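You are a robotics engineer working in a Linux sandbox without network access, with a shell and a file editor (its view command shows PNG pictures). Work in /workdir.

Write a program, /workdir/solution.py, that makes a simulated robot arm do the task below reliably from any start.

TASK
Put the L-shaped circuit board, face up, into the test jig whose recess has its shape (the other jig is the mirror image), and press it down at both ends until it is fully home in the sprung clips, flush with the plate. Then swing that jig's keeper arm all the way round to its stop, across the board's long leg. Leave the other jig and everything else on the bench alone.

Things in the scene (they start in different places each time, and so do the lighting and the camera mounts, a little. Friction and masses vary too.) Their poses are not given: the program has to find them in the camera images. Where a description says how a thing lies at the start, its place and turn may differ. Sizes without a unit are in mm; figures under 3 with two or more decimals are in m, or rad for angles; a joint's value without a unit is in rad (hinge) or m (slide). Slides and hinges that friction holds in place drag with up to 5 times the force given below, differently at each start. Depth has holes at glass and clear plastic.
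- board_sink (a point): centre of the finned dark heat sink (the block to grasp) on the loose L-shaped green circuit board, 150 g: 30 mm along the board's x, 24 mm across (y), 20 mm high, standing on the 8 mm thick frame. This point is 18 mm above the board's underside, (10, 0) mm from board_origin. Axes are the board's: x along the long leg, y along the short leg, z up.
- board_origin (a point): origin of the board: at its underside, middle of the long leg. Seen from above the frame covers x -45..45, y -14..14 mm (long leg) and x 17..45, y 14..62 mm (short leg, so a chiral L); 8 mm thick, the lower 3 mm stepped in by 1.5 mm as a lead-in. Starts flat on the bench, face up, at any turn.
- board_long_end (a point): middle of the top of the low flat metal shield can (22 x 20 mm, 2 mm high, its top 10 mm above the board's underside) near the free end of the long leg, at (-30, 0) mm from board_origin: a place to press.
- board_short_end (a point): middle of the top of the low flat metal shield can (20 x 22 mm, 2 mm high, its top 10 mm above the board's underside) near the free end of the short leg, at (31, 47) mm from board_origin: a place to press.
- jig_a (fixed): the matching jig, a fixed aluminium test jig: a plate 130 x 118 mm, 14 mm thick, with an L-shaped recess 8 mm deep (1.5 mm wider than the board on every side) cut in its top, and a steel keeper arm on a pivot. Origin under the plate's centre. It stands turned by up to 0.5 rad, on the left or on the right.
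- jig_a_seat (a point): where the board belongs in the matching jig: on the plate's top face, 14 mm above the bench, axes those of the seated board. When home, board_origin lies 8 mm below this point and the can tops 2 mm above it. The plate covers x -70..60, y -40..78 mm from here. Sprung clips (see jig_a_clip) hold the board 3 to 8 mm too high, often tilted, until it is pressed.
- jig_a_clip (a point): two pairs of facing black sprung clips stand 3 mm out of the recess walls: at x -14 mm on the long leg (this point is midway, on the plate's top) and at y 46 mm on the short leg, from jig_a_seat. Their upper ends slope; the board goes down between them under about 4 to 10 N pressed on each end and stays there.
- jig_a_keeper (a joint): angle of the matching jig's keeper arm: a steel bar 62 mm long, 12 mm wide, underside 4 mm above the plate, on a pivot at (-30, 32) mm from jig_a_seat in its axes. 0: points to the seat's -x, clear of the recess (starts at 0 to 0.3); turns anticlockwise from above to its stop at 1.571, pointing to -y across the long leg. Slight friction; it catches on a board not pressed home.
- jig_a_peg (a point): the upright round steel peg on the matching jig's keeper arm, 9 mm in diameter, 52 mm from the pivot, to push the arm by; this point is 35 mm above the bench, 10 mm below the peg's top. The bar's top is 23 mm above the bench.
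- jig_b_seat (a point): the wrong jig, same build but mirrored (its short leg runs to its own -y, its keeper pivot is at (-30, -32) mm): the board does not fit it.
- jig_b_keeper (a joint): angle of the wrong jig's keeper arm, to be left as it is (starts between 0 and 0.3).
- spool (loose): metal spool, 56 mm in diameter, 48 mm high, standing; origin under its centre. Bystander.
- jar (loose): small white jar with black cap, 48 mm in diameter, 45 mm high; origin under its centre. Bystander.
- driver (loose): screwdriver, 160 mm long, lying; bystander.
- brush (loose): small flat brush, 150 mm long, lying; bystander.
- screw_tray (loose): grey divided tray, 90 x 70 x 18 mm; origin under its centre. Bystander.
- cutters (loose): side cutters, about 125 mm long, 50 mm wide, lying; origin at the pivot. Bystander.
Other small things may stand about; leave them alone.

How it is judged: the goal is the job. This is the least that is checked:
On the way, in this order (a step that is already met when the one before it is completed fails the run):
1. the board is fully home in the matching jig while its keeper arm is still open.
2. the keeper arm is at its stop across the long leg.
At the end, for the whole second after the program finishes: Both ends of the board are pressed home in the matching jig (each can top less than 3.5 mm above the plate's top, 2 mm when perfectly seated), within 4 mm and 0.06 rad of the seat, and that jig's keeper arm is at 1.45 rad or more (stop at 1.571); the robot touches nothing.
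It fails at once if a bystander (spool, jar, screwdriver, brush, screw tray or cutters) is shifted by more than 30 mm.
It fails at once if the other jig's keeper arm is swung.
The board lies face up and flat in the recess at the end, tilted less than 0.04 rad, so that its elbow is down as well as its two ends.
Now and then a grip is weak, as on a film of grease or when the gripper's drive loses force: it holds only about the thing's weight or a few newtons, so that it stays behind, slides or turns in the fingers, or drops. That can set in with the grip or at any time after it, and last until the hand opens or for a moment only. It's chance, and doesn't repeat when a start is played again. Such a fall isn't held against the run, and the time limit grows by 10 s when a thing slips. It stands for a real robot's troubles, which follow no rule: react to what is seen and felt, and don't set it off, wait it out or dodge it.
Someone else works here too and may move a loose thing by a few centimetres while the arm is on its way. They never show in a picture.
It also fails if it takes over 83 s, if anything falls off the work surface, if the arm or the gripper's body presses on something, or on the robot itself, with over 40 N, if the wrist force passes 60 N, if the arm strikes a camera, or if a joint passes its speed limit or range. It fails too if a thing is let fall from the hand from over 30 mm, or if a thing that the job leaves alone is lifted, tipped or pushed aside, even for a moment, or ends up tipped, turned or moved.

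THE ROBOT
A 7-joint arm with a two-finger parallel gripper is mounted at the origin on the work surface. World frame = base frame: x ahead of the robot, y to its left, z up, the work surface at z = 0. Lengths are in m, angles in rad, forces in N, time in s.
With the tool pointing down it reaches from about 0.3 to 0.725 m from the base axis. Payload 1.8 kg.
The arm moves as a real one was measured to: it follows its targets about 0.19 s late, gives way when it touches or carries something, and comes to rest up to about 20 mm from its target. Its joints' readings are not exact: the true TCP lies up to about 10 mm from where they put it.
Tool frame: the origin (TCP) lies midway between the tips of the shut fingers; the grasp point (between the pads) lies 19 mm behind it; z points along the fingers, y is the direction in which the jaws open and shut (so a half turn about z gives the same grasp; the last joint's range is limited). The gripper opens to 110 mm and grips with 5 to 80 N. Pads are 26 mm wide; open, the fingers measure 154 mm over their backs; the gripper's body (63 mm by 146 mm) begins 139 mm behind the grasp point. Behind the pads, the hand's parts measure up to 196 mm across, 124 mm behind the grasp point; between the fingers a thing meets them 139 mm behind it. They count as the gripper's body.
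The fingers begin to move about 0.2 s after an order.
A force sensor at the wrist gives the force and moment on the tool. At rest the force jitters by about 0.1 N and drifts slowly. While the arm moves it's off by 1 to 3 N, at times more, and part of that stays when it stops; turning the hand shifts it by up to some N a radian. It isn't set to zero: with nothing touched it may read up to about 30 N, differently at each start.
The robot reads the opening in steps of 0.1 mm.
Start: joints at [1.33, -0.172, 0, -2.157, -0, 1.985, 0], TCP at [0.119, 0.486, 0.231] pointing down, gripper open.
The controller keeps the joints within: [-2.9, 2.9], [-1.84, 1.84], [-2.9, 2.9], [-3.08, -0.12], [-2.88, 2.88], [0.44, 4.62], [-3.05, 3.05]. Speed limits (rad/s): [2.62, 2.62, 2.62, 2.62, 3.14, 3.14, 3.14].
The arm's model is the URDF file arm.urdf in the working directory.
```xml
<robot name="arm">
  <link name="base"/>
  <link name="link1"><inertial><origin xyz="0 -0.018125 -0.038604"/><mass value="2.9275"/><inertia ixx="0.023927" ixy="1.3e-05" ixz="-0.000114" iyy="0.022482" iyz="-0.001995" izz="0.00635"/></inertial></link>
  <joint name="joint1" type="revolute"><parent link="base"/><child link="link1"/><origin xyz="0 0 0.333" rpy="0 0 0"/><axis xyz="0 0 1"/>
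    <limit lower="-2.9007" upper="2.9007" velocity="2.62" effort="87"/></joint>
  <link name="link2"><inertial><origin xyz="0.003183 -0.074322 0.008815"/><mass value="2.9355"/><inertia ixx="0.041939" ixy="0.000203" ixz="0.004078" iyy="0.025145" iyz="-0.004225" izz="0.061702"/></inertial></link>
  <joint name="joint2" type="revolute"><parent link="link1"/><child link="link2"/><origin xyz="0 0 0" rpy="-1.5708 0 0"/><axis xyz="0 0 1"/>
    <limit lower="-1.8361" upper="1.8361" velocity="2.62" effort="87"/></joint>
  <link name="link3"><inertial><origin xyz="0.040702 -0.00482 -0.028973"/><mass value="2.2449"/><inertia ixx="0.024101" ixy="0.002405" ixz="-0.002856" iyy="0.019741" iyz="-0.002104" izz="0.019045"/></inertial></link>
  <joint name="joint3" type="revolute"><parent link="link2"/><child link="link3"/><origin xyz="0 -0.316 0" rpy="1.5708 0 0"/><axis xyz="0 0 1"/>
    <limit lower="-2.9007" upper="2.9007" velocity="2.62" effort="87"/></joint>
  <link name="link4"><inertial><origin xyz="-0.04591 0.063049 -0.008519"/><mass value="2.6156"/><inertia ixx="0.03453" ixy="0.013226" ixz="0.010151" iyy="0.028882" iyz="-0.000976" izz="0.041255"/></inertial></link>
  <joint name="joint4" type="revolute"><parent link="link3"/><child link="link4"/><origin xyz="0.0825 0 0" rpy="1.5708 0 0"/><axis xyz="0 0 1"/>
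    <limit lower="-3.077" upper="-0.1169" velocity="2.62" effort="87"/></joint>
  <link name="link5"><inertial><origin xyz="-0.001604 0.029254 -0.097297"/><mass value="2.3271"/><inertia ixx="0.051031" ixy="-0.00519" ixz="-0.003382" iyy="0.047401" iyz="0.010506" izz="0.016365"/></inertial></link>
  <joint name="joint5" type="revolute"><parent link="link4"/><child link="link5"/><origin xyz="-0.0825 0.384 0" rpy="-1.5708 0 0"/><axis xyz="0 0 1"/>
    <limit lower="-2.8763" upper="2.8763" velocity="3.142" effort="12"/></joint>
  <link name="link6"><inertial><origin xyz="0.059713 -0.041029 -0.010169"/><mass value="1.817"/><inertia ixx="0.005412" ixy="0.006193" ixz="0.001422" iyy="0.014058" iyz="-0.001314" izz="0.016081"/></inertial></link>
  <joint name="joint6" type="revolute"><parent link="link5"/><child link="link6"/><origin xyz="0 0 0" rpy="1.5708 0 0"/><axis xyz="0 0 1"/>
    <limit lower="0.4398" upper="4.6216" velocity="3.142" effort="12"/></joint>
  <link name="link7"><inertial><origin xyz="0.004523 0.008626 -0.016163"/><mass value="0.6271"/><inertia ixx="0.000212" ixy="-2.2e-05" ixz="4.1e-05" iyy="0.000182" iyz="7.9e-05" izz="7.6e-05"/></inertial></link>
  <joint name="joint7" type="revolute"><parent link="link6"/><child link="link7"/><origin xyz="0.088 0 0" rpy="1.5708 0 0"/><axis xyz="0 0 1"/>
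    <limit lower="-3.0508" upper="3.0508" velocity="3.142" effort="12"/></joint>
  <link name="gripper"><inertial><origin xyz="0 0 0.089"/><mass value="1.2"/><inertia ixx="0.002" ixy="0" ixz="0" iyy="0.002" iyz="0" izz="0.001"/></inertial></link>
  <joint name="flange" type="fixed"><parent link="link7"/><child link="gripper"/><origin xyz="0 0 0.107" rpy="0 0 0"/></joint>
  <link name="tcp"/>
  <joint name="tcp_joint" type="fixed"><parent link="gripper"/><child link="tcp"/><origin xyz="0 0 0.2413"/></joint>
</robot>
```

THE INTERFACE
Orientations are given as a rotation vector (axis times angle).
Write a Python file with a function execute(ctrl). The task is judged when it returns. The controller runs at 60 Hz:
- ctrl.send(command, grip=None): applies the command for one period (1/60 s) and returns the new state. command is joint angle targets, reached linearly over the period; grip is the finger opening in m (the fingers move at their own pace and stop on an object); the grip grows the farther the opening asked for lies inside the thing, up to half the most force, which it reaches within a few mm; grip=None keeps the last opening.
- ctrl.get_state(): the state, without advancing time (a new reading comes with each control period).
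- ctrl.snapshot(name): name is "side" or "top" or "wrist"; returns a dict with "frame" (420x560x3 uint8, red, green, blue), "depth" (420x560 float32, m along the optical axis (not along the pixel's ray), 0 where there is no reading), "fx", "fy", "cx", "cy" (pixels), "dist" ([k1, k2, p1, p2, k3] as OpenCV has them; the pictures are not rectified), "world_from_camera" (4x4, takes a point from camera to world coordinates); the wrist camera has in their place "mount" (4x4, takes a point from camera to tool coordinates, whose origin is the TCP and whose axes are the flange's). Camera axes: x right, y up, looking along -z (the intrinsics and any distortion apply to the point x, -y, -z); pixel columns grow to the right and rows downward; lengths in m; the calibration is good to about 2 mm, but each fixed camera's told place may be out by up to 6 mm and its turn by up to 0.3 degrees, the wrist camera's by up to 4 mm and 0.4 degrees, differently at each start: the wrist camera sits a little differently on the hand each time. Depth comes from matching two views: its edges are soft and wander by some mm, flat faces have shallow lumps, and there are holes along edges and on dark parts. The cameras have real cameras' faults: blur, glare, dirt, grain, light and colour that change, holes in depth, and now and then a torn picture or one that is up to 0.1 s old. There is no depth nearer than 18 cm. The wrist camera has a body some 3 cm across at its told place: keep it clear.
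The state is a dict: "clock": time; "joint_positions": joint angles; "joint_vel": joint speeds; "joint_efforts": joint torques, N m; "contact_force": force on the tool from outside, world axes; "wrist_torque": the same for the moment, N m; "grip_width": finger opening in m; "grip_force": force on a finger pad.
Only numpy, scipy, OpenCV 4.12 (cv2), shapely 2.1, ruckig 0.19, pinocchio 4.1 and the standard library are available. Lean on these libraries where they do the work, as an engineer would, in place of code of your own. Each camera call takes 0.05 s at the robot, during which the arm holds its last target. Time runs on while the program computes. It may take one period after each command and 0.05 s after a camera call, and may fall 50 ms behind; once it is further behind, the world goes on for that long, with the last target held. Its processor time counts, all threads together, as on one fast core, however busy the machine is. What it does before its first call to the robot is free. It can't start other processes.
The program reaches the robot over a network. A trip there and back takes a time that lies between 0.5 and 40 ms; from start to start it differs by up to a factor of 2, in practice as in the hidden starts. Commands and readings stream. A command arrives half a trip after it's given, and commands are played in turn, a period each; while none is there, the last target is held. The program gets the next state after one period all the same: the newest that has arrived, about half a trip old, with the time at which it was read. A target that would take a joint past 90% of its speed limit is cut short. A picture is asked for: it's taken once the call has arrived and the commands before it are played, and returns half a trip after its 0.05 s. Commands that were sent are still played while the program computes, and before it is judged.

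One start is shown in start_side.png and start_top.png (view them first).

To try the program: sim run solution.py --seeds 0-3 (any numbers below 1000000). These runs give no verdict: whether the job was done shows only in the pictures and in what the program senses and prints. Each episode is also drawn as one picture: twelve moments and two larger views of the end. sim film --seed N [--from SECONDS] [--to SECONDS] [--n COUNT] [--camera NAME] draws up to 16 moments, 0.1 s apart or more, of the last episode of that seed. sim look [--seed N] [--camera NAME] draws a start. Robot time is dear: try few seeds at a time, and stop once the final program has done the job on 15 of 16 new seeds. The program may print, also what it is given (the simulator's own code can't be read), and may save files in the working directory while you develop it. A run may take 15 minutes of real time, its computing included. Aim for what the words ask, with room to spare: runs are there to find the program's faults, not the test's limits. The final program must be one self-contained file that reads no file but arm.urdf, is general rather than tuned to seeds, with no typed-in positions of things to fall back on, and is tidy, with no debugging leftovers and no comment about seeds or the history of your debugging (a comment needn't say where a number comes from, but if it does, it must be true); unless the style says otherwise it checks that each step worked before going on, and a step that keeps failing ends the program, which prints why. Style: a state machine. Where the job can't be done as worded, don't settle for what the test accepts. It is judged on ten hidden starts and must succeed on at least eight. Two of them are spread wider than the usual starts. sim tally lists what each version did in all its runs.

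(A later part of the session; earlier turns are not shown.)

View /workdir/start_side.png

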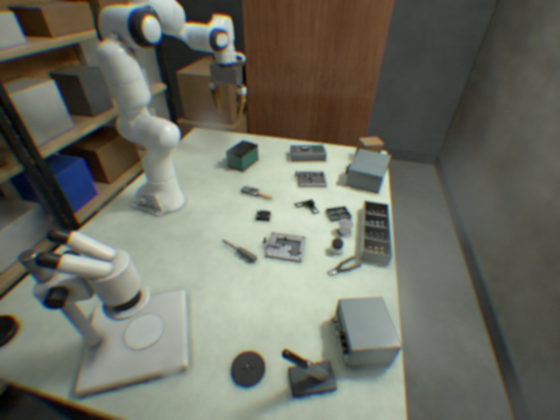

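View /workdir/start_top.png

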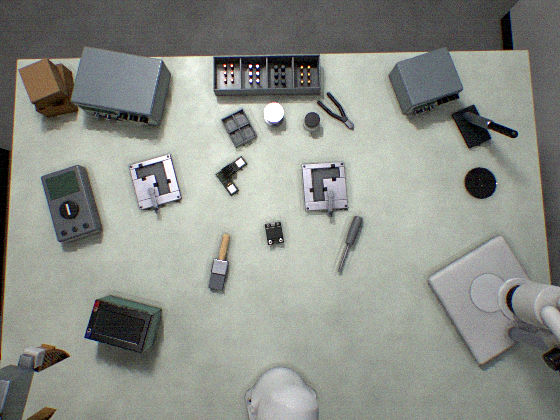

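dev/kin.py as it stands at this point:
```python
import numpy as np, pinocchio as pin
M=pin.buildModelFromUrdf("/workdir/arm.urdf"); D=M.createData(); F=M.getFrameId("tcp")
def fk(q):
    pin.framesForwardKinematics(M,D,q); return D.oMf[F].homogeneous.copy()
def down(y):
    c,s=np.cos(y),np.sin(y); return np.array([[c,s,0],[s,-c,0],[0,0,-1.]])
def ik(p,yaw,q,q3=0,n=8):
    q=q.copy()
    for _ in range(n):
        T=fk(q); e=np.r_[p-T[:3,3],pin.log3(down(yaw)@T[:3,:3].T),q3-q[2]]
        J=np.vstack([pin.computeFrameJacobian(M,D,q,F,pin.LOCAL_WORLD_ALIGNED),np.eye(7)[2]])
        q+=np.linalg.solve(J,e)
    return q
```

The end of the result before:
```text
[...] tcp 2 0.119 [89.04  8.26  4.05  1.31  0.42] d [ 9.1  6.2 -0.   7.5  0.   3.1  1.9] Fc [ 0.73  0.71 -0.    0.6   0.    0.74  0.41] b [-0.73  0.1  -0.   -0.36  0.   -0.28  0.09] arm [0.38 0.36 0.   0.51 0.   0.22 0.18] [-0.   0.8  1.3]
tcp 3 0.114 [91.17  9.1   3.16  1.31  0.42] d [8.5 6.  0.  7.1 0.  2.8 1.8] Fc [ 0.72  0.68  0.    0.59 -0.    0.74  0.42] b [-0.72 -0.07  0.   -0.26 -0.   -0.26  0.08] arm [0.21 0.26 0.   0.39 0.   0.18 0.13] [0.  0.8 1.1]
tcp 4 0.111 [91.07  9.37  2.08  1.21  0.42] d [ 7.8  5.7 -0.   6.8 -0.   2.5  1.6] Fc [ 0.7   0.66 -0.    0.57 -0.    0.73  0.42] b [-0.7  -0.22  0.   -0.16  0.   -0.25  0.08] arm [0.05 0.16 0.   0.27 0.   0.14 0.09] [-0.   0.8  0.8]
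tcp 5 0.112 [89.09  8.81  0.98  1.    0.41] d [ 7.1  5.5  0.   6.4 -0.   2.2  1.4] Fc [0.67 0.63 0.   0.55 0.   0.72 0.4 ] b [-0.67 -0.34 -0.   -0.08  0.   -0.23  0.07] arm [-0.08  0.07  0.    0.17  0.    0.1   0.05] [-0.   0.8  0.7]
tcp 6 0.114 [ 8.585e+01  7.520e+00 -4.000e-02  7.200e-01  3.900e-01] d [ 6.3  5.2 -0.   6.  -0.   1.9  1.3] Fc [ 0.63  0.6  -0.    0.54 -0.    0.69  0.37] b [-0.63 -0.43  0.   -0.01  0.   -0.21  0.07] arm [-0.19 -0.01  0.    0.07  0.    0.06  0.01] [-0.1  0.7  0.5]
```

```bash
cd /workdir; cat > dev/v0.py <<'E'
import sys;sys.path.insert(0,'dev')
import pickle,cv2
from kin import *
log,pics=pickle.load(open('data/p1.pkl','rb'))
W=[p for p in pics if p[0]=='wrist']
def cam(p):
    w=p[1];T=fk(p[2]['joint_positions'])@w['mount']@np.diag([1,-1,-1,1.]);K=np.array([[w['fx'],0,w['cx']],[0,w['fy'],w['cy']],[0,0,1]]);return T,K,np.array(w['dist'])
def proj(P,T,K,d):
    Pc=(P-T[:3,3])@T[:3,:3];return cv2.projectPoints(Pc.reshape(-1,3),np.zeros(3),np.zeros(3),K,d)[0].reshape(*P.shape[:-1],2)
out=[]
for i,c,yaw,dz in((1,(.486,.313),-.5,.014),(2,(.486,.313),-.5,.014),(6,(.556,-.31),0,.014),(4,(.66,-.015),-.9,.008)):
    p=W[i];T,K,d=cam(p);w=p[1]
    v,u=np.mgrid[:420,:560];r=cv2.undistortPoints(np.c_[u.ravel(),v.ravel()].astype('f4')[:,None],K,d).reshape(420,560,2)
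    P=np.dstack([r,np.ones((420,560))])*w['depth'][...,None]@T[:3,:3].T+T[:3,3]
    m=(w['depth']>0)&(abs(P[...,2])<.02)
    for it in range(8):
        A=np.dstack([P[...,0]-c[0],P[...,1]-c[1],np.ones((420,560))]);k=np.linalg.lstsq(A[m],P[...,2][m])[0];h=P[...,2]-A@k;m=(w['depth']>0)&(abs(h)<max(.002,.01/(it+1)))
    print(i,k.round(4),h[m].std(), np.median(h[(h>.011)&(h<.017)&(np.hypot(A[...,0],A[...,1])<.06)]))
    g=(np.arange(800)-400)*.00025;Y,X=np.meshgrid(-g,-g);x=X*np.cos(yaw)-Y*np.sin(yaw);y=X*np.sin(yaw)+Y*np.cos(yaw)
    uv=proj(np.dstack([x+c[0],y+c[1],k[0]*x+k[1]*y+k[2]+dz]),T,K,d).astype('f4')
    hi=cv2.applyColorMap(np.clip((h+.003)/.02*255,0,255).astype('u1'),cv2.COLORMAP_TURBO);hi[w['depth']==0]=0
    out.append(np.hstack([cv2.remap(w['frame'][...,::-1],uv,None,cv2.INTER_CUBIC),cv2.remap(hi,uv,None,cv2.INTER_NEAREST)]))
cv2.imwrite('data/a.png',np.vstack(out[:2]));cv2.imwrite('data/b.png',np.vstack(out[2:]))
w=W[1][1];Tm=w['mount']@np.diag([1,-1,-1,1.]);print(proj(np.array([[x,y,0] for x in(.013,-.013) for y in (.055,-.055)]),Tm,*cam(W[1])[1:]))
cv2.imwrite('data/c.png',cv2.resize(w['frame'][200:300,150:400,::-1],None,fx=6,fy=6,interpolation=cv2.INTER_NEAREST))
E
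python dev/v0.py
```

View /workdir/data/a.png

View /workdir/data/b.png

View /workdir/data/c.png

```text
1 [0.0214 0.0033 0.0079] 0.0007674960034297519 0.014034048260974787
2 [0.0209 0.0042 0.0079] 0.0007154670773262827 0.014048363533136404
6 [ 0.008  -0.0136  0.0085] 0.000740999987630489 0.014045648821620052
4 [ 0.0198 -0.0084  0.0089] 0.0007010702682653613 0.012346055369400775
[[355.63705841 217.37139216]
 [190.45571745 217.54603627]
 [353.88627517 254.45881803]
 [192.50506684 254.59929394]]
```

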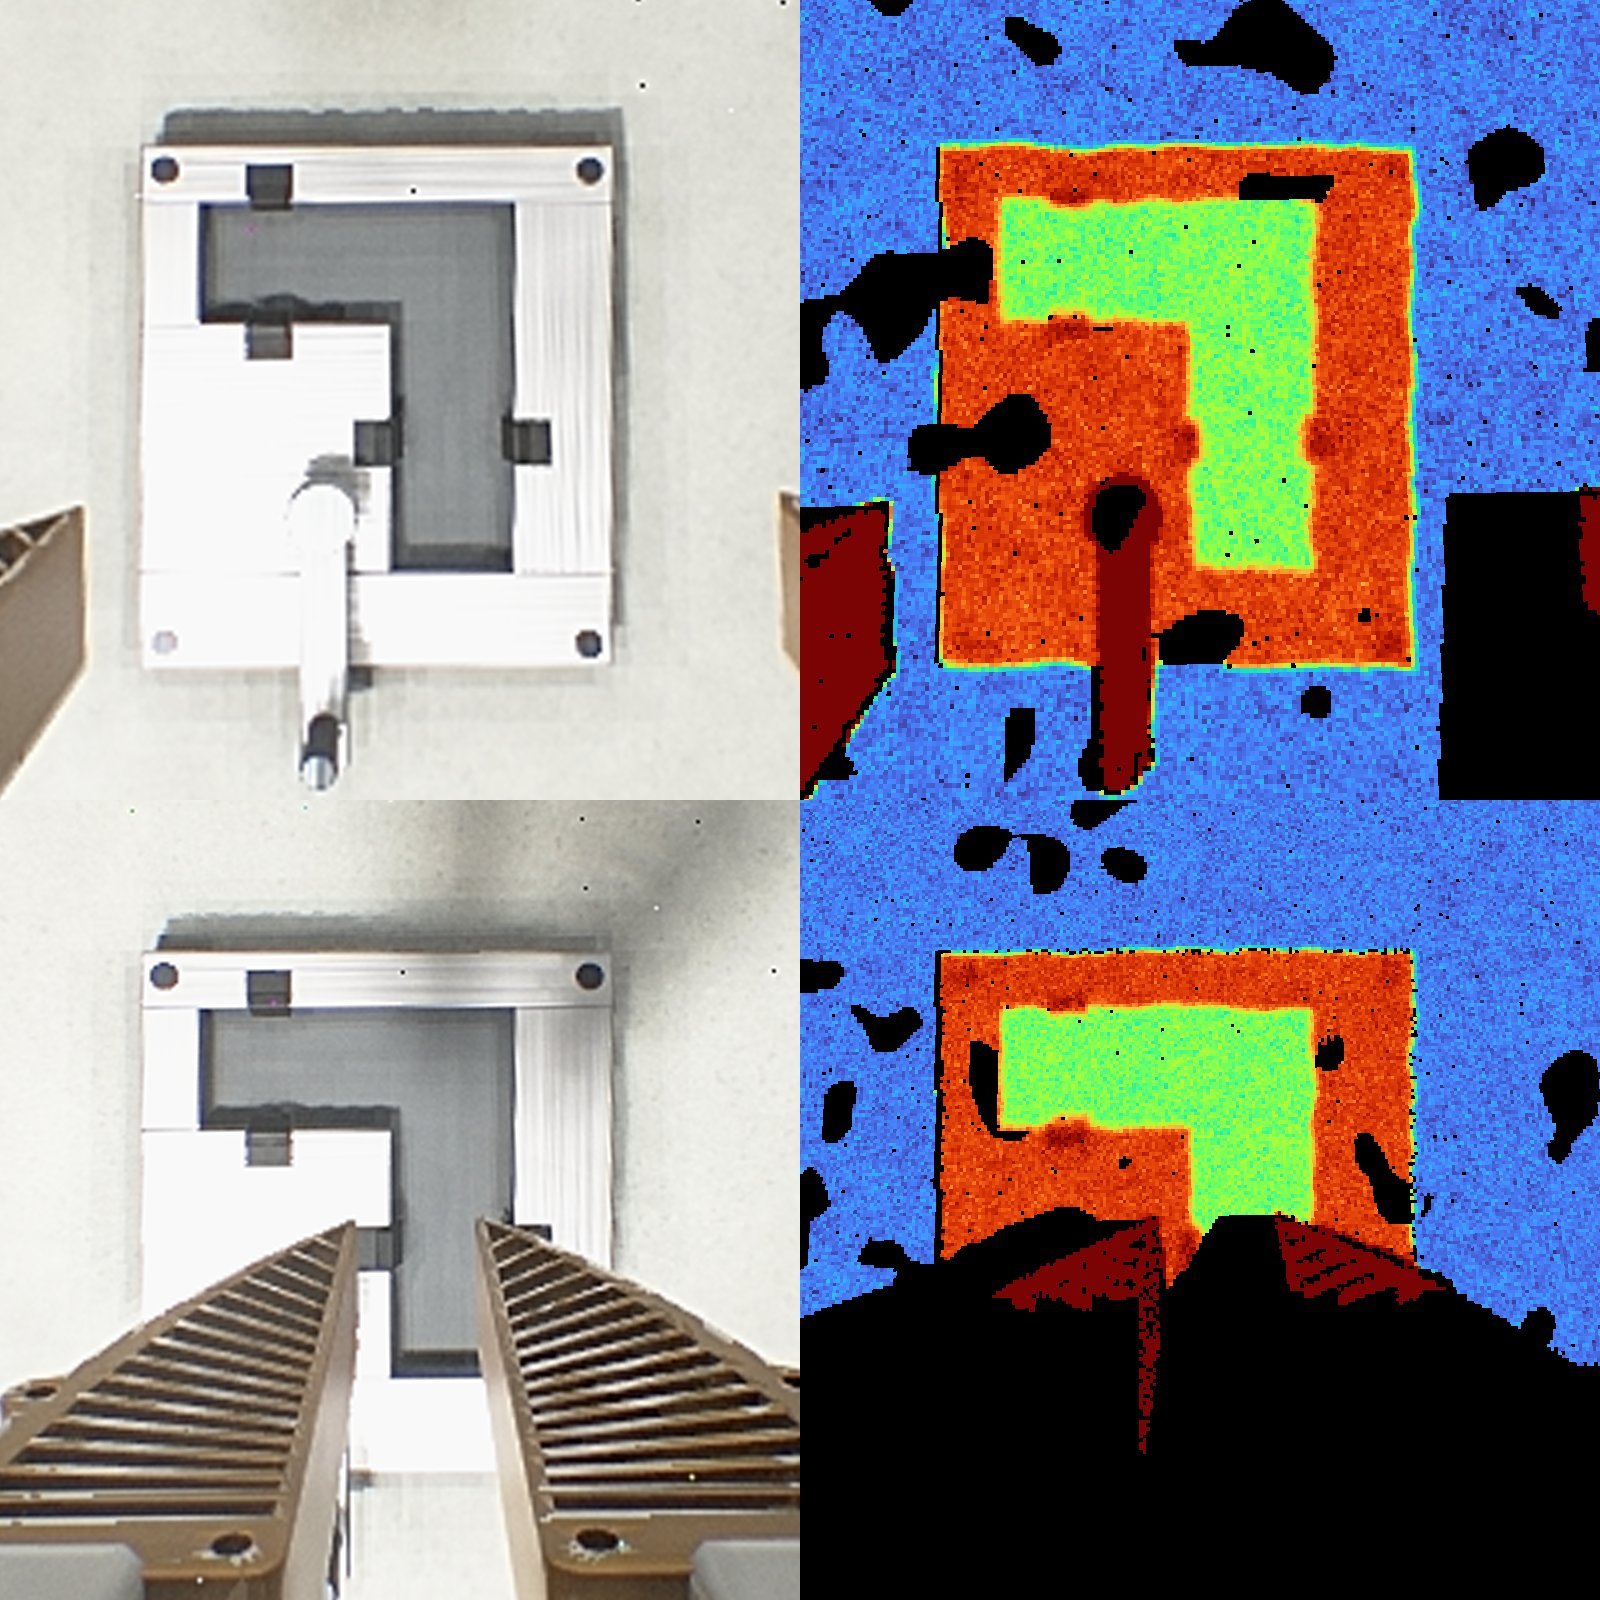

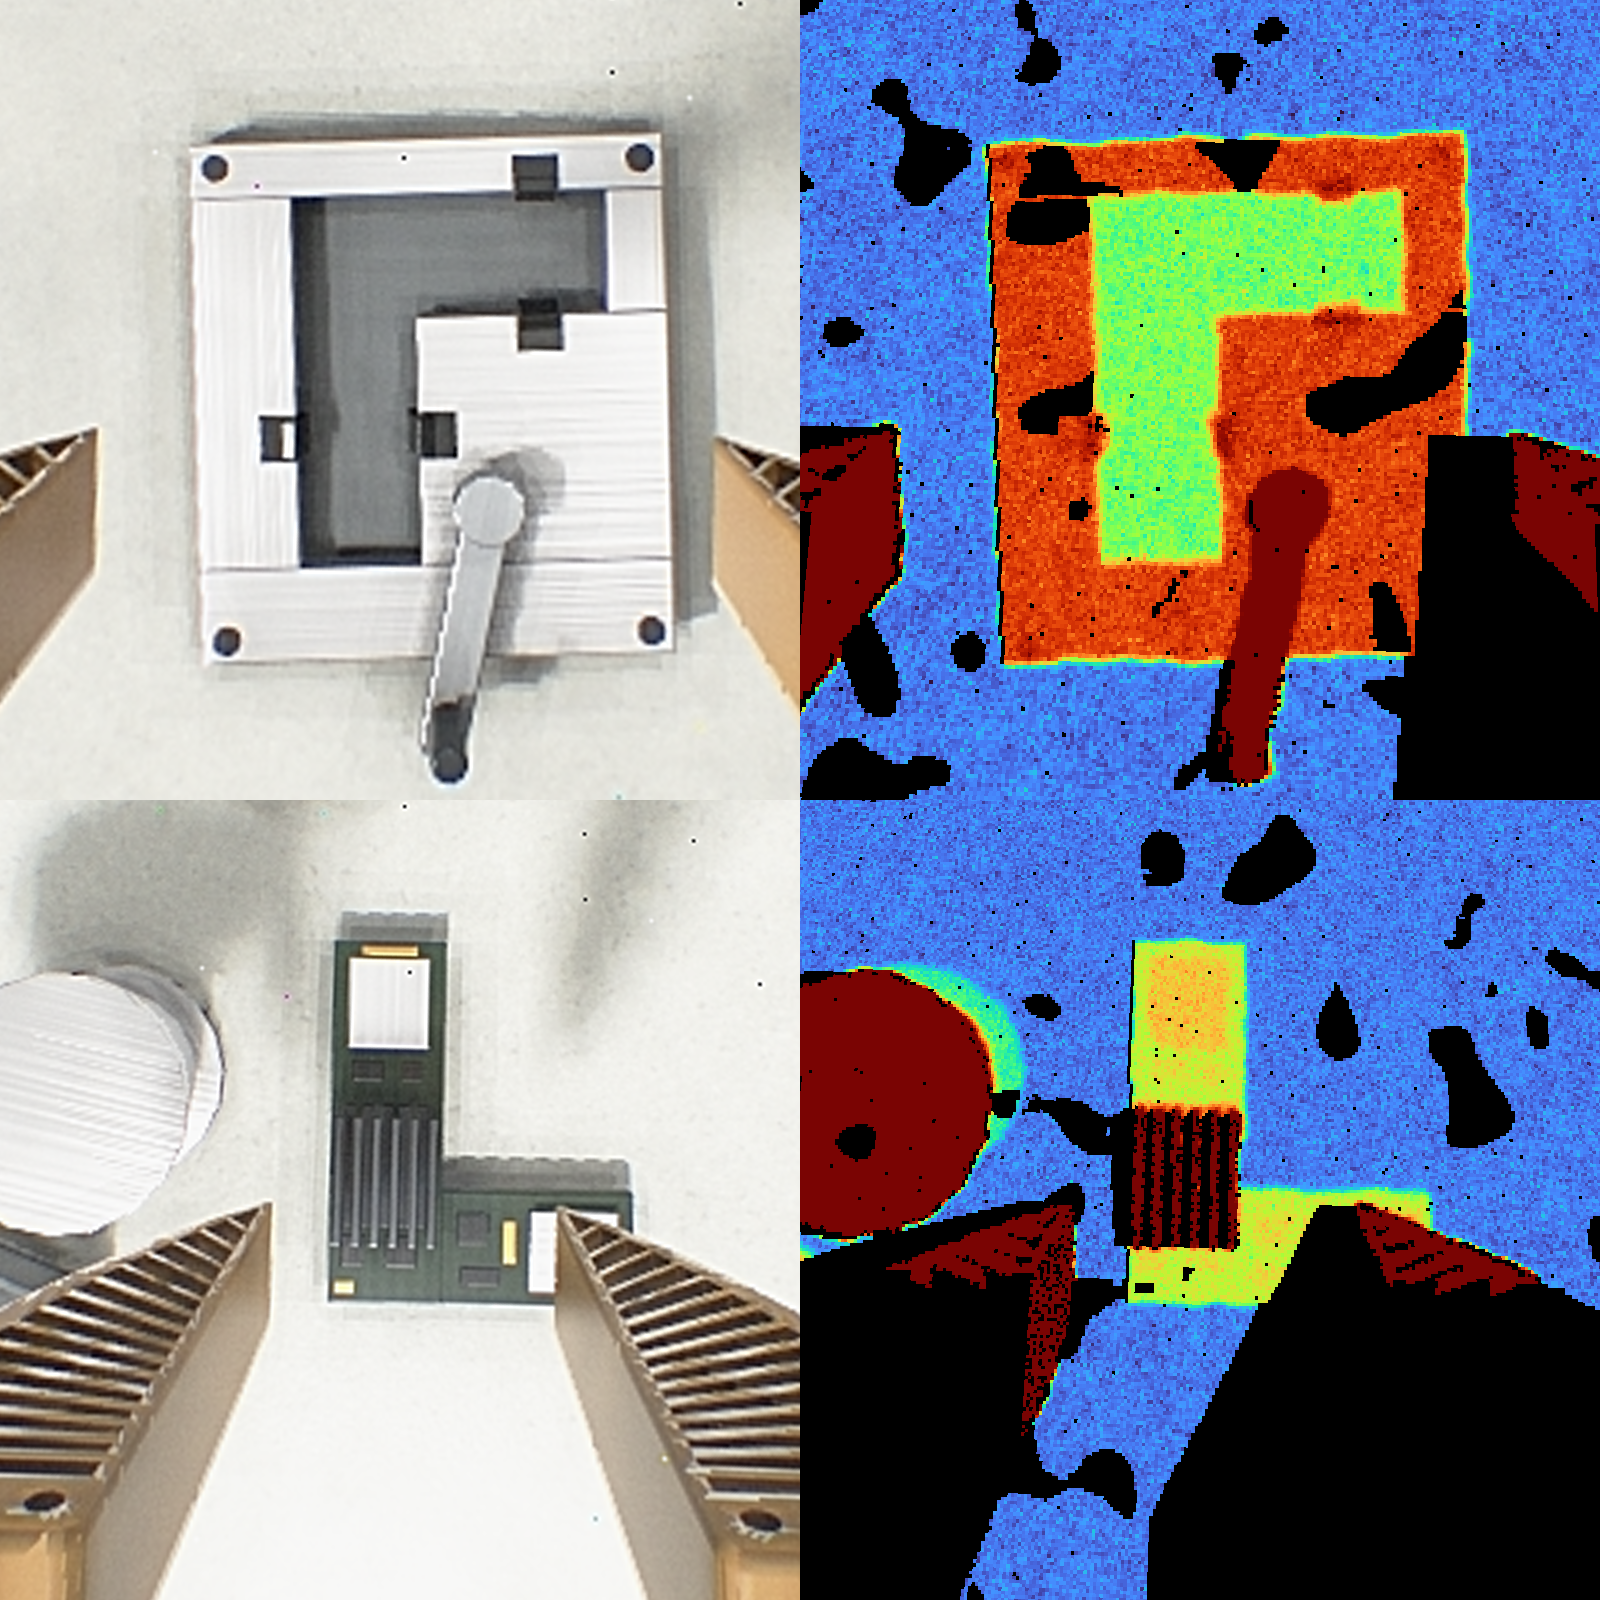

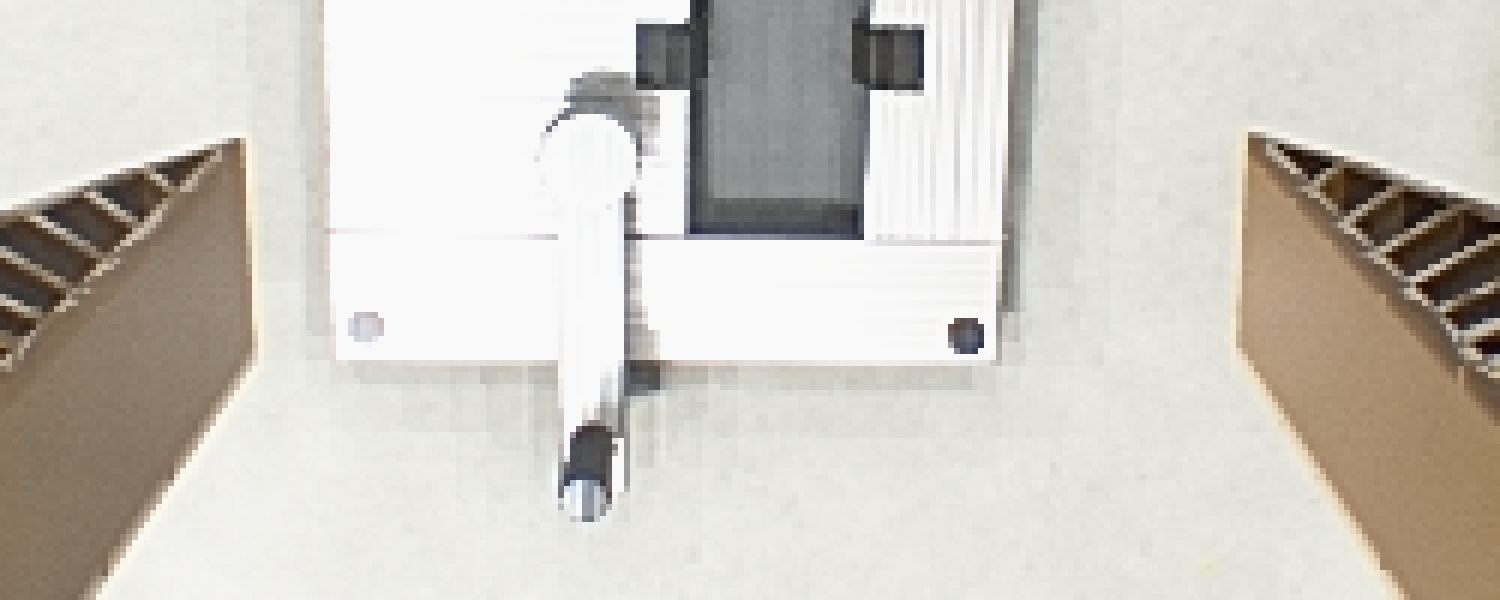

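```bash
cd /workdir; mkdir -p src; cat > src/a_head.py <<'E'
"""Seat the L-shaped board in its test jig, press it home and close the keeper.

The top camera gives the layout, the wrist camera the fine poses, and the wrist
force ends every move that makes contact. `Job` is the state machine.
Units are m, rad, N and s unless a name or a comment says mm.
"""
from collections import deque, namedtuple
from enum import Enum, auto

import cv2
import numpy as np
import pinocchio as pin
import ruckig
import shapely
from scipy.optimize import least_squares

cv2.setNumThreads(1)

DT = 1 / 60
MM = 1e-3
HAND_DOWN = np.diag([1.0, -1.0, -1.0, 1.0])


# ------------------------------------------------------------------- frames

def frame(x=0.0, y=0.0, z=0.0, yaw=0.0):
    """Homogeneous transform: a shift and a turn about z."""
    c, s = np.cos(yaw), np.sin(yaw)
    return np.array([[c, -s, 0, x], [s, c, 0, y], [0, 0, 1, z], [0, 0, 0, 1.0]])


def inverse(T):
    return np.linalg.inv(T)


def apply(T, points):
    return np.asarray(points) @ T[:3, :3].T + T[:3, 3]


def yaw_of(T):
    return np.arctan2(T[1, 0], T[0, 0])


def tilt_of(T):
    return np.arccos(np.clip(T[2, 2], -1, 1))


def wrap(angle):
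    return (angle + np.pi) % (2 * np.pi) - np.pi


def at_height(T, z):
    T = T.copy()
    T[2, 3] = z
    return T


E
cat > src/b_arm.py <<'E'
# ---------------------------------------------------------------------- arm

class Arm:
    """Cartesian motion on top of the robot's soft joint controller.

    Hand poses have their origin at the TCP, x as the tool's and z pointing back
    up the fingers. The controller is modelled as joint springs plus a Cartesian
    spring at the flange; targets are offset by the torque that lag, dry friction
    and any wanted push call for, and an integrator takes up the rest.
    """

    JOINT_K = np.diag([40.0, 30, 50, 25, 35, 25, 10])
    JOINT_D = np.diag([4.0, 6, 5, 5, 3, 2, 1])
    FLANGE_K = np.diag([400.0] * 3 + [15.0] * 3)
    FLANGE_D = np.diag([37.0] * 3 + [2.0] * 3)
    FRICTION = np.array([1.0, 1.3, 0.9, 0.95, 0.8, 0.7, 0.5])
    DELAY = 5                   # periods from a target to its first effect on the readings
    GAIN_P, GAIN_I = 0.5, 3.0
    FRICTION_SHARE, FRICTION_SPEED, FRICTION_ERROR = 0.8, 0.01, 0.003
    WRIST_RANGE = 2.96

    def __init__(self, ctrl, model):
        self.ctrl, self.model, self.data = ctrl, model, model.createData()
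        self.tcp, self.flange = model.getFrameId("tcp"), model.getFrameId("gripper")
        self.state = ctrl.get_state()
        self.q_ref = self.q.copy()
        self.v_ref = np.zeros(7)
        self.past = deque([self.q_ref] * self.DELAY, maxlen=self.DELAY)
        self.bias = np.zeros(7)
        self.grip = None
        self.forces = deque([self.state["contact_force"]], maxlen=3)
        self.zero = self.state["contact_force"]
        self.x_ref = self.coordinates(self.pose)
        self.planner = ruckig.Ruckig(6, DT)

    @property
    def q(self):
        return self.state["joint_positions"]

    @property
    def clock(self):
        return self.state["clock"]

    @property
    def width(self):
        return self.state["grip_width"]

    @property
    def force(self):
        return np.mean(self.forces, axis=0) - self.zero

    @property
    def pose(self):
        return self.forward(self.q)

    def forward(self, q):
        pin.framesForwardKinematics(self.model, self.data, q)
        return self.data.oMf[self.tcp].homogeneous @ HAND_DOWN

    def jacobian(self, q, link):
        return pin.computeFrameJacobian(self.model, self.data, q, link, pin.LOCAL_WORLD_ALIGNED)

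    @staticmethod
    def wrist_angle(T):
        """What the last joint must read for the hand to have pose T."""
        return wrap(np.arctan2(T[1, 3], T[0, 3]) - yaw_of(T))

    def coordinates(self, T):
        """Position, tilt vector and unwrapped yaw of T, the yaw kept to the wrist's range."""
        axis = np.cross([0, 0, 1.0], T[:3, 2])
        tilt = axis / max(np.linalg.norm(axis), 1e-9) * tilt_of(T)
        yaw = yaw_of(pin.exp3(-tilt) @ T[:3, :3])
        azimuth = np.arctan2(T[1, 3], T[0, 3])
        wrist = np.clip(wrap(azimuth - yaw), -self.WRIST_RANGE, self.WRIST_RANGE)
        return np.r_[T[:3, 3], tilt[:2], azimuth - wrist]

    def solve(self, x):
        """Joint angles for coordinates x near the present ones, with joint 3 at zero."""
        rotation = pin.exp3(np.r_[x[3:5], 0]) @ frame(yaw=x[5])[:3, :3]
        q = self.q_ref
        for _ in range(2):
            T = self.forward(q)
            error = np.r_[x[:3] - T[:3, 3], pin.log3(rotation @ T[:3, :3].T), -0.1 * q[2]]
            q = q + np.linalg.solve(np.vstack([self.jacobian(q, self.tcp), np.eye(7)[2]]), error)
        return q

    def step(self, push=None):
        """One control period towards x_ref; with a push the integrator rests."""
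        q = self.solve(self.x_ref)
        v = (q - self.q_ref) / DT
        a = np.clip((v - self.v_ref) / DT, -8, 8)
        error = self.past[0] - self.q
        self.past.append(q)
        self.q_ref, self.v_ref = q, v
        J = self.jacobian(q, self.flange)
        stiffness = self.JOINT_K + J.T @ self.FLANGE_K @ J
        damping = self.JOINT_D + J.T @ self.FLANGE_D @ J
        direction = np.clip(v / self.FRICTION_SPEED + error / self.FRICTION_ERROR, -1, 1)
        torque = self.FRICTION_SHARE * self.FRICTION * direction + self.bias
        if push is None:
            torque += pin.crba(self.model, self.data, q) @ a + damping @ v
            self.bias += self.GAIN_I * DT * stiffness @ np.clip(error, -0.004, 0.004)
            self.bias = np.clip(self.bias, -3 * self.FRICTION, 3 * self.FRICTION)
        else:
            torque += self.jacobian(q, self.tcp)[:3].T @ push
        target = q + self.GAIN_P * error + np.linalg.solve(stiffness, torque)
        target = np.clip(target, self.model.lowerPositionLimit + 0.02,
                         self.model.upperPositionLimit - 0.02)
        self.state = self.ctrl.send(target, self.grip)
        self.forces.append(self.state["contact_force"])

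    def wait(self, seconds):
        for _ in range(round(seconds / DT)):
            self.step()

    def settle(self, tolerance=0.6 * MM, timeout=1.2):
        """Hold until the TCP rests within tolerance of its goal."""
        calm = 0
        for _ in range(round(timeout / DT)):
            self.step()
            near = np.linalg.norm(self.pose[:3, 3] - self.x_ref[:3]) < tolerance
            calm = calm + 1 if near and np.abs(self.state["joint_vel"]).max() < 0.012 else 0
            if calm >= 4:
                return

    def tare(self):
        self.wait(3 * DT)
        self.zero = np.mean(self.forces, axis=0)

    def move(self, T, speed=0.35, stop=None):
        """Straight move to hand pose T. Brakes and returns False if stop() comes true."""
        plan, out = ruckig.InputParameter(6), ruckig.OutputParameter(6)
        plan.synchronization = ruckig.Synchronization.Phase
        plan.current_position, plan.target_position = self.x_ref, self.coordinates(T)
        plan.max_velocity = [speed] * 3 + [0.5, 0.5, 1.5]
        plan.max_acceleration = [0.8] * 3 + [1.5, 1.5, 3.0]
        plan.max_jerk = [5.0] * 3 + [10.0, 10.0, 15.0]
        stopped, result = False, ruckig.Result.Working
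        while result == ruckig.Result.Working:
            if stop and not stopped and stop():
                stopped = True
                plan.control_interface = ruckig.ControlInterface.Velocity
            result = self.planner.update(plan, out)
            out.pass_to_input(plan)
            self.x_ref = np.array(out.new_position)
            self.step()
        return not stopped

E
cat > dev/surr.py <<'E'
import numpy as np, pinocchio as pin, sys
from collections import deque
ns={};exec(open('src/a_head.py').read()+open('src/b_arm.py').read(),ns);Arm,frame=ns['Arm'],ns['frame']
M=pin.buildModelFromUrdf('arm.urdf')
class Sim:
    def __init__(s,seed):
        r=np.random.default_rng(seed);s.d=M.createData();s.q=np.array([0.3,.1,0,-2.3,0,2.4,0]);s.v=np.zeros(7)
        s.Fc=Arm.FRICTION*r.uniform(.7,1.3,7);s.b=r.normal(0,1,7)*[.3,.9,.2,.5,.15,.25,.03];s.u=deque([s.q.copy()]*int(r.integers(4,7)));s.t=0;s.last=s.q.copy();s.fl=M.getFrameId('gripper');s.lam=np.zeros(7);s.log=[]
    def get_state(s): return dict(clock=s.t,joint_positions=s.q.copy(),joint_vel=s.v.copy(),contact_force=np.zeros(3),grip_width=.1)
    def send(s,u,g=None):
        u=s.last+np.clip(u-s.last,-.039,.039);s.last=u;s.u.append(u);u=s.u.popleft()
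        J=pin.computeFrameJacobian(M,s.d,s.q,s.fl,pin.LOCAL_WORLD_ALIGNED);K=Arm.JOINT_K+J.T@Arm.FLANGE_K@J;D=Arm.JOINT_D+J.T@Arm.FLANGE_D@J
        h=1/120;Mm=pin.crba(M,s.d,s.q)+np.eye(7)*.1;A=Mm+h*D;dg=np.diag(A)
        for _ in range(2):
            p=Mm@s.v+h*(K@(u-s.q)+s.b);v=s.v.copy()
            for it in range(8):
                for j in range(7):
                    r=p[j]-A[j]@v+dg[j]*v[j];f=h*s.Fc[j]
                    v[j]=(r-f if r>f else r+f if r<-f else 0)/dg[j]
            s.v=v;s.q=s.q+h*v
        s.t+=1/60;return s.get_state()
def trial(a):
    P,seed=a
    for k,v in P.items(): setattr(Arm,k,v)
    s=Sim(seed);arm=Arm(s,M);out=[]
    for T,sp in((frame(.55,-.2,.12,.5),.35),(frame(.56,-.19,.05,.5),.15),(frame(.562,-.191,.05,.51),.05),(frame(.561,-.189,.05,.5),.05),(frame(.561,-.189,.02,.5),.03)):
        dev=[0]
        def f(): dev[0]=max(dev[0],np.linalg.norm(arm.pose[:2,3]-T[:2,3]))
        arm.move(T,sp,f);e=[]
        for i in range(60): arm.step();e.append(np.linalg.norm(arm.pose[:3,3]-T[:3,3]))
        out.append([np.mean(e[15:30]),np.mean(e[30:]),max(e[45:])])
    return np.array(out)*1e3,dev[0]*1e3
if __name__=='__main__':
    from multiprocessing import Pool
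    r=np.random.default_rng(0);R=[]
    with Pool(4) as p:
      for n in range(90):
        P=dict(GAIN_P=r.choice([0,.3,.6,1]),GAIN_I=r.choice([2,3,5,7]),FRICTION_SHARE=r.choice([.5,.7,.85,1]),FRICTION_SPEED=r.choice([.003,.01,.03]),FRICTION_ERROR=r.choice([.0005,.001,.002,.004]))
        o=p.map(trial,[(P,s) for s in range(8)]);e=np.array([x[0] for x in o]);d=np.array([x[1] for x in o])
        R.append((e.mean()+d.mean()/2,{k:float(v) for k,v in P.items()},e.mean((0,1)).round(2),e[...,2].max().round(2),d.mean().round(2),d.max().round(2)))
    for x in sorted(R,key=lambda x:x[0])[:14]: print(*x[1:])
E
time OMP_NUM_THREADS=1 python dev/surr.py
```

```text
{'GAIN_P': 0.3, 'GAIN_I': 5.0, 'FRICTION_SHARE': 0.85, 'FRICTION_SPEED': 0.01, 'FRICTION_ERROR': 0.0005} [1.03 0.63 0.65] 2.25 1.06 1.93
{'GAIN_P': 0.0, 'GAIN_I': 3.0, 'FRICTION_SHARE': 1.0, 'FRICTION_SPEED': 0.01, 'FRICTION_ERROR': 0.0005} [1.07 0.61 0.73] 2.05 1.08 1.67
{'GAIN_P': 0.0, 'GAIN_I': 2.0, 'FRICTION_SHARE': 1.0, 'FRICTION_SPEED': 0.01, 'FRICTION_ERROR': 0.0005} [1.09 0.68 0.76] 2.1 1.03 1.91
{'GAIN_P': 0.0, 'GAIN_I': 3.0, 'FRICTION_SHARE': 1.0, 'FRICTION_SPEED': 0.01, 'FRICTION_ERROR': 0.001} [1.28 0.7  0.77] 1.97 0.89 1.45
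{'GAIN_P': 0.3, 'GAIN_I': 3.0, 'FRICTION_SHARE': 1.0, 'FRICTION_SPEED': 0.003, 'FRICTION_ERROR': 0.001} [1.06 0.63 0.68] 2.12 1.17 1.72
{'GAIN_P': 0.6, 'GAIN_I': 3.0, 'FRICTION_SHARE': 0.85, 'FRICTION_SPEED': 0.03, 'FRICTION_ERROR': 0.002} [0.96 0.75 0.73] 1.81 1.21 1.98
{'GAIN_P': 0.6, 'GAIN_I': 2.0, 'FRICTION_SHARE': 1.0, 'FRICTION_SPEED': 0.003, 'FRICTION_ERROR': 0.001} [1.   0.8  0.92] 2.47 1.06 2.35
{'GAIN_P': 1.0, 'GAIN_I': 2.0, 'FRICTION_SHARE': 0.85, 'FRICTION_SPEED': 0.01, 'FRICTION_ERROR': 0.001} [0.89 0.65 0.67] 1.8 1.43 2.43
{'GAIN_P': 0.0, 'GAIN_I': 3.0, 'FRICTION_SHARE': 1.0, 'FRICTION_SPEED': 0.003, 'FRICTION_ERROR': 0.002} [1.5  0.8  0.74] 2.54 1.05 2.09
{'GAIN_P': 1.0, 'GAIN_I': 2.0, 'FRICTION_SHARE': 0.7, 'FRICTION_SPEED': 0.01, 'FRICTION_ERROR': 0.0005} [1.04 0.75 0.78] 2.08 1.41 2.02
{'GAIN_P': 0.6, 'GAIN_I': 5.0, 'FRICTION_SHARE': 0.85, 'FRICTION_SPEED': 0.003, 'FRICTION_ERROR': 0.002} [1.17 0.67 0.68] 2.11 1.46 2.51
{'GAIN_P': 1.0, 'GAIN_I': 3.0, 'FRICTION_SHARE': 0.85, 'FRICTION_SPEED': 0.03, 'FRICTION_ERROR': 0.002} [1.18 0.8  0.82] 2.82 1.36 2.52
{'GAIN_P': 1.0, 'GAIN_I': 5.0, 'FRICTION_SHARE': 0.85, 'FRICTION_SPEED': 0.01, 'FRICTION_ERROR': 0.004} [1.26 0.87 0.86] 3.16 1.4 2.42
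{'GAIN_P': 1.0, 'GAIN_I': 2.0, 'FRICTION_SHARE': 0.85, 'FRICTION_SPEED': 0.01, 'FRICTION_ERROR': 0.004} [1.16 1.01 1.03] 2.44 1.31 1.95

real	0m37.126s
user	2m13.424s
sys	0m0.665s
```

```bash
cd /workdir; python - <<'E'
s=open('src/b_arm.py').read()
s=s.replace("""        error = self.past[0] - self.q
""","""        drift = (self.past[1] - self.past[0]) / DT - self.state["joint_vel"]
        error = self.past[0] - self.q + self.LEAD * drift
""").replace("    GAIN_P, GAIN_I = 0.5, 3.0\n","    GAIN_P, GAIN_I, LEAD = 0.5, 3.0, 0.1\n")
open('src/b_arm.py','w').write(s)
s=open('dev/surr.py').read()
s=s.replace("GAIN_P=r.choice([0,.3,.6,1]),GAIN_I=r.choice([2,3,5,7]),FRICTION_SHARE=r.choice([.5,.7,.85,1])","LEAD=r.choice([.03,.06,.1,.15]),GAIN_P=r.choice([0,.3,.6,1]),GAIN_I=r.choice([3,5,7,10]),FRICTION_SHARE=r.choice([.7,.85,1])").replace("range(90)","range(200)").replace("joint_vel=s.v.copy()","joint_vel=s.v+np.random.normal(0,7e-4,7)")
open('dev/surr.py','w').write(s)
E
OMP_NUM_THREADS=1 python dev/surr.py
python - <<'E'
import sys;sys.path.insert(0,'dev')
exec(open('dev/v0.py').read().split('out=[]')[0])
ims=[]
for i in (1,2):
  w=W[i][1];Tm=w['mount']@np.diag([1,-1,-1,1.]);Tm[:3,3]+=[.0033,0,.001];im=cv2.resize(w['frame'][200:,:,::-1],None,fx=3,fy=3,interpolation=cv2.INTER_CUBIC);hw=W[i][2]['grip_width']/2
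  for sg in(1,-1):
   for z in np.arange(0,.125,.02):
    for t in np.arange(0,.041,.01):
      uv=(proj(np.array([[.013,sg*(hw+t),-z],[-.013,sg*hw,-z]]),Tm,*cam(W[i])[1:])-[0,200])*3+1
      cv2.circle(im,tuple(uv[0].astype(int)),2,(255,0,0),-1);cv2.circle(im,tuple(uv[1].astype(int)),2,(0,0,255),-1)
  ims.append(im)
cv2.imwrite('data/a.png',np.vstack(ims))
E
```

View /workdir/data/a.png

```text
{'LEAD': 0.06, 'GAIN_P': 1.0, 'GAIN_I': 5.0, 'FRICTION_SHARE': 0.85, 'FRICTION_SPEED': 0.003, 'FRICTION_ERROR': 0.0005} [0.54 0.34 0.36] 1.04 0.68 1.05
{'LEAD': 0.1, 'GAIN_P': 0.6, 'GAIN_I': 10.0, 'FRICTION_SHARE': 0.85, 'FRICTION_SPEED': 0.003, 'FRICTION_ERROR': 0.0005} [0.72 0.34 0.33] 1.36 0.76 1.28
{'LEAD': 0.06, 'GAIN_P': 0.6, 'GAIN_I': 5.0, 'FRICTION_SHARE': 0.85, 'FRICTION_SPEED': 0.01, 'FRICTION_ERROR': 0.001} [0.73 0.46 0.44] 1.37 0.64 1.13
{'LEAD': 0.06, 'GAIN_P': 1.0, 'GAIN_I': 3.0, 'FRICTION_SHARE': 0.85, 'FRICTION_SPEED': 0.003, 'FRICTION_ERROR': 0.0005} [0.56 0.41 0.44] 0.95 0.8 1.86
{'LEAD': 0.06, 'GAIN_P': 0.3, 'GAIN_I': 3.0, 'FRICTION_SHARE': 1.0, 'FRICTION_SPEED': 0.01, 'FRICTION_ERROR': 0.001} [0.81 0.53 0.54] 1.13 0.52 0.8
{'LEAD': 0.1, 'GAIN_P': 0.0, 'GAIN_I': 3.0, 'FRICTION_SHARE': 1.0, 'FRICTION_SPEED': 0.003, 'FRICTION_ERROR': 0.0005} [0.88 0.45 0.47] 1.47 0.63 0.89
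{'LEAD': 0.06, 'GAIN_P': 0.6, 'GAIN_I': 5.0, 'FRICTION_SHARE': 1.0, 'FRICTION_SPEED': 0.003, 'FRICTION_ERROR': 0.0005} [0.73 0.4  0.5 ] 1.21 0.82 1.32
{'LEAD': 0.15, 'GAIN_P': 0.6, 'GAIN_I': 7.0, 'FRICTION_SHARE': 0.85, 'FRICTION_SPEED': 0.01, 'FRICTION_ERROR': 0.001} [0.69 0.41 0.39] 0.71 1.01 1.97
{'LEAD': 0.03, 'GAIN_P': 0.3, 'GAIN_I': 3.0, 'FRICTION_SHARE': 1.0, 'FRICTION_SPEED': 0.01, 'FRICTION_ERROR': 0.0005} [0.8  0.5  0.57] 1.26 0.8 1.16
{'LEAD': 0.06, 'GAIN_P': 0.3, 'GAIN_I': 5.0, 'FRICTION_SHARE': 0.85, 'FRICTION_SPEED': 0.003, 'FRICTION_ERROR': 0.0005} [0.87 0.45 0.44] 1.98 0.93 1.71
{'LEAD': 0.15, 'GAIN_P': 0.6, 'GAIN_I': 3.0, 'FRICTION_SHARE': 0.85, 'FRICTION_SPEED': 0.01, 'FRICTION_ERROR': 0.001} [0.67 0.53 0.54] 1.99 0.95 1.57
{'LEAD': 0.03, 'GAIN_P': 1.0, 'GAIN_I': 5.0, 'FRICTION_SHARE': 0.85, 'FRICTION_SPEED': 0.003, 'FRICTION_ERROR': 0.001} [0.78 0.45 0.47] 1.44 0.99 1.94
{'LEAD': 0.15, 'GAIN_P': 0.6, 'GAIN_I': 7.0, 'FRICTION_SHARE': 0.7, 'FRICTION_SPEED': 0.003, 'FRICTION_ERROR': 0.0005} [0.63 0.39 0.41] 2.59 1.2 2.09
{'LEAD': 0.06, 'GAIN_P': 0.0, 'GAIN_I': 5.0, 'FRICTION_SHARE': 1.0, 'FRICTION_SPEED': 0.01, 'FRICTION_ERROR': 0.0005} [0.69 0.38 0.43] 1.09 1.16 1.76
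```

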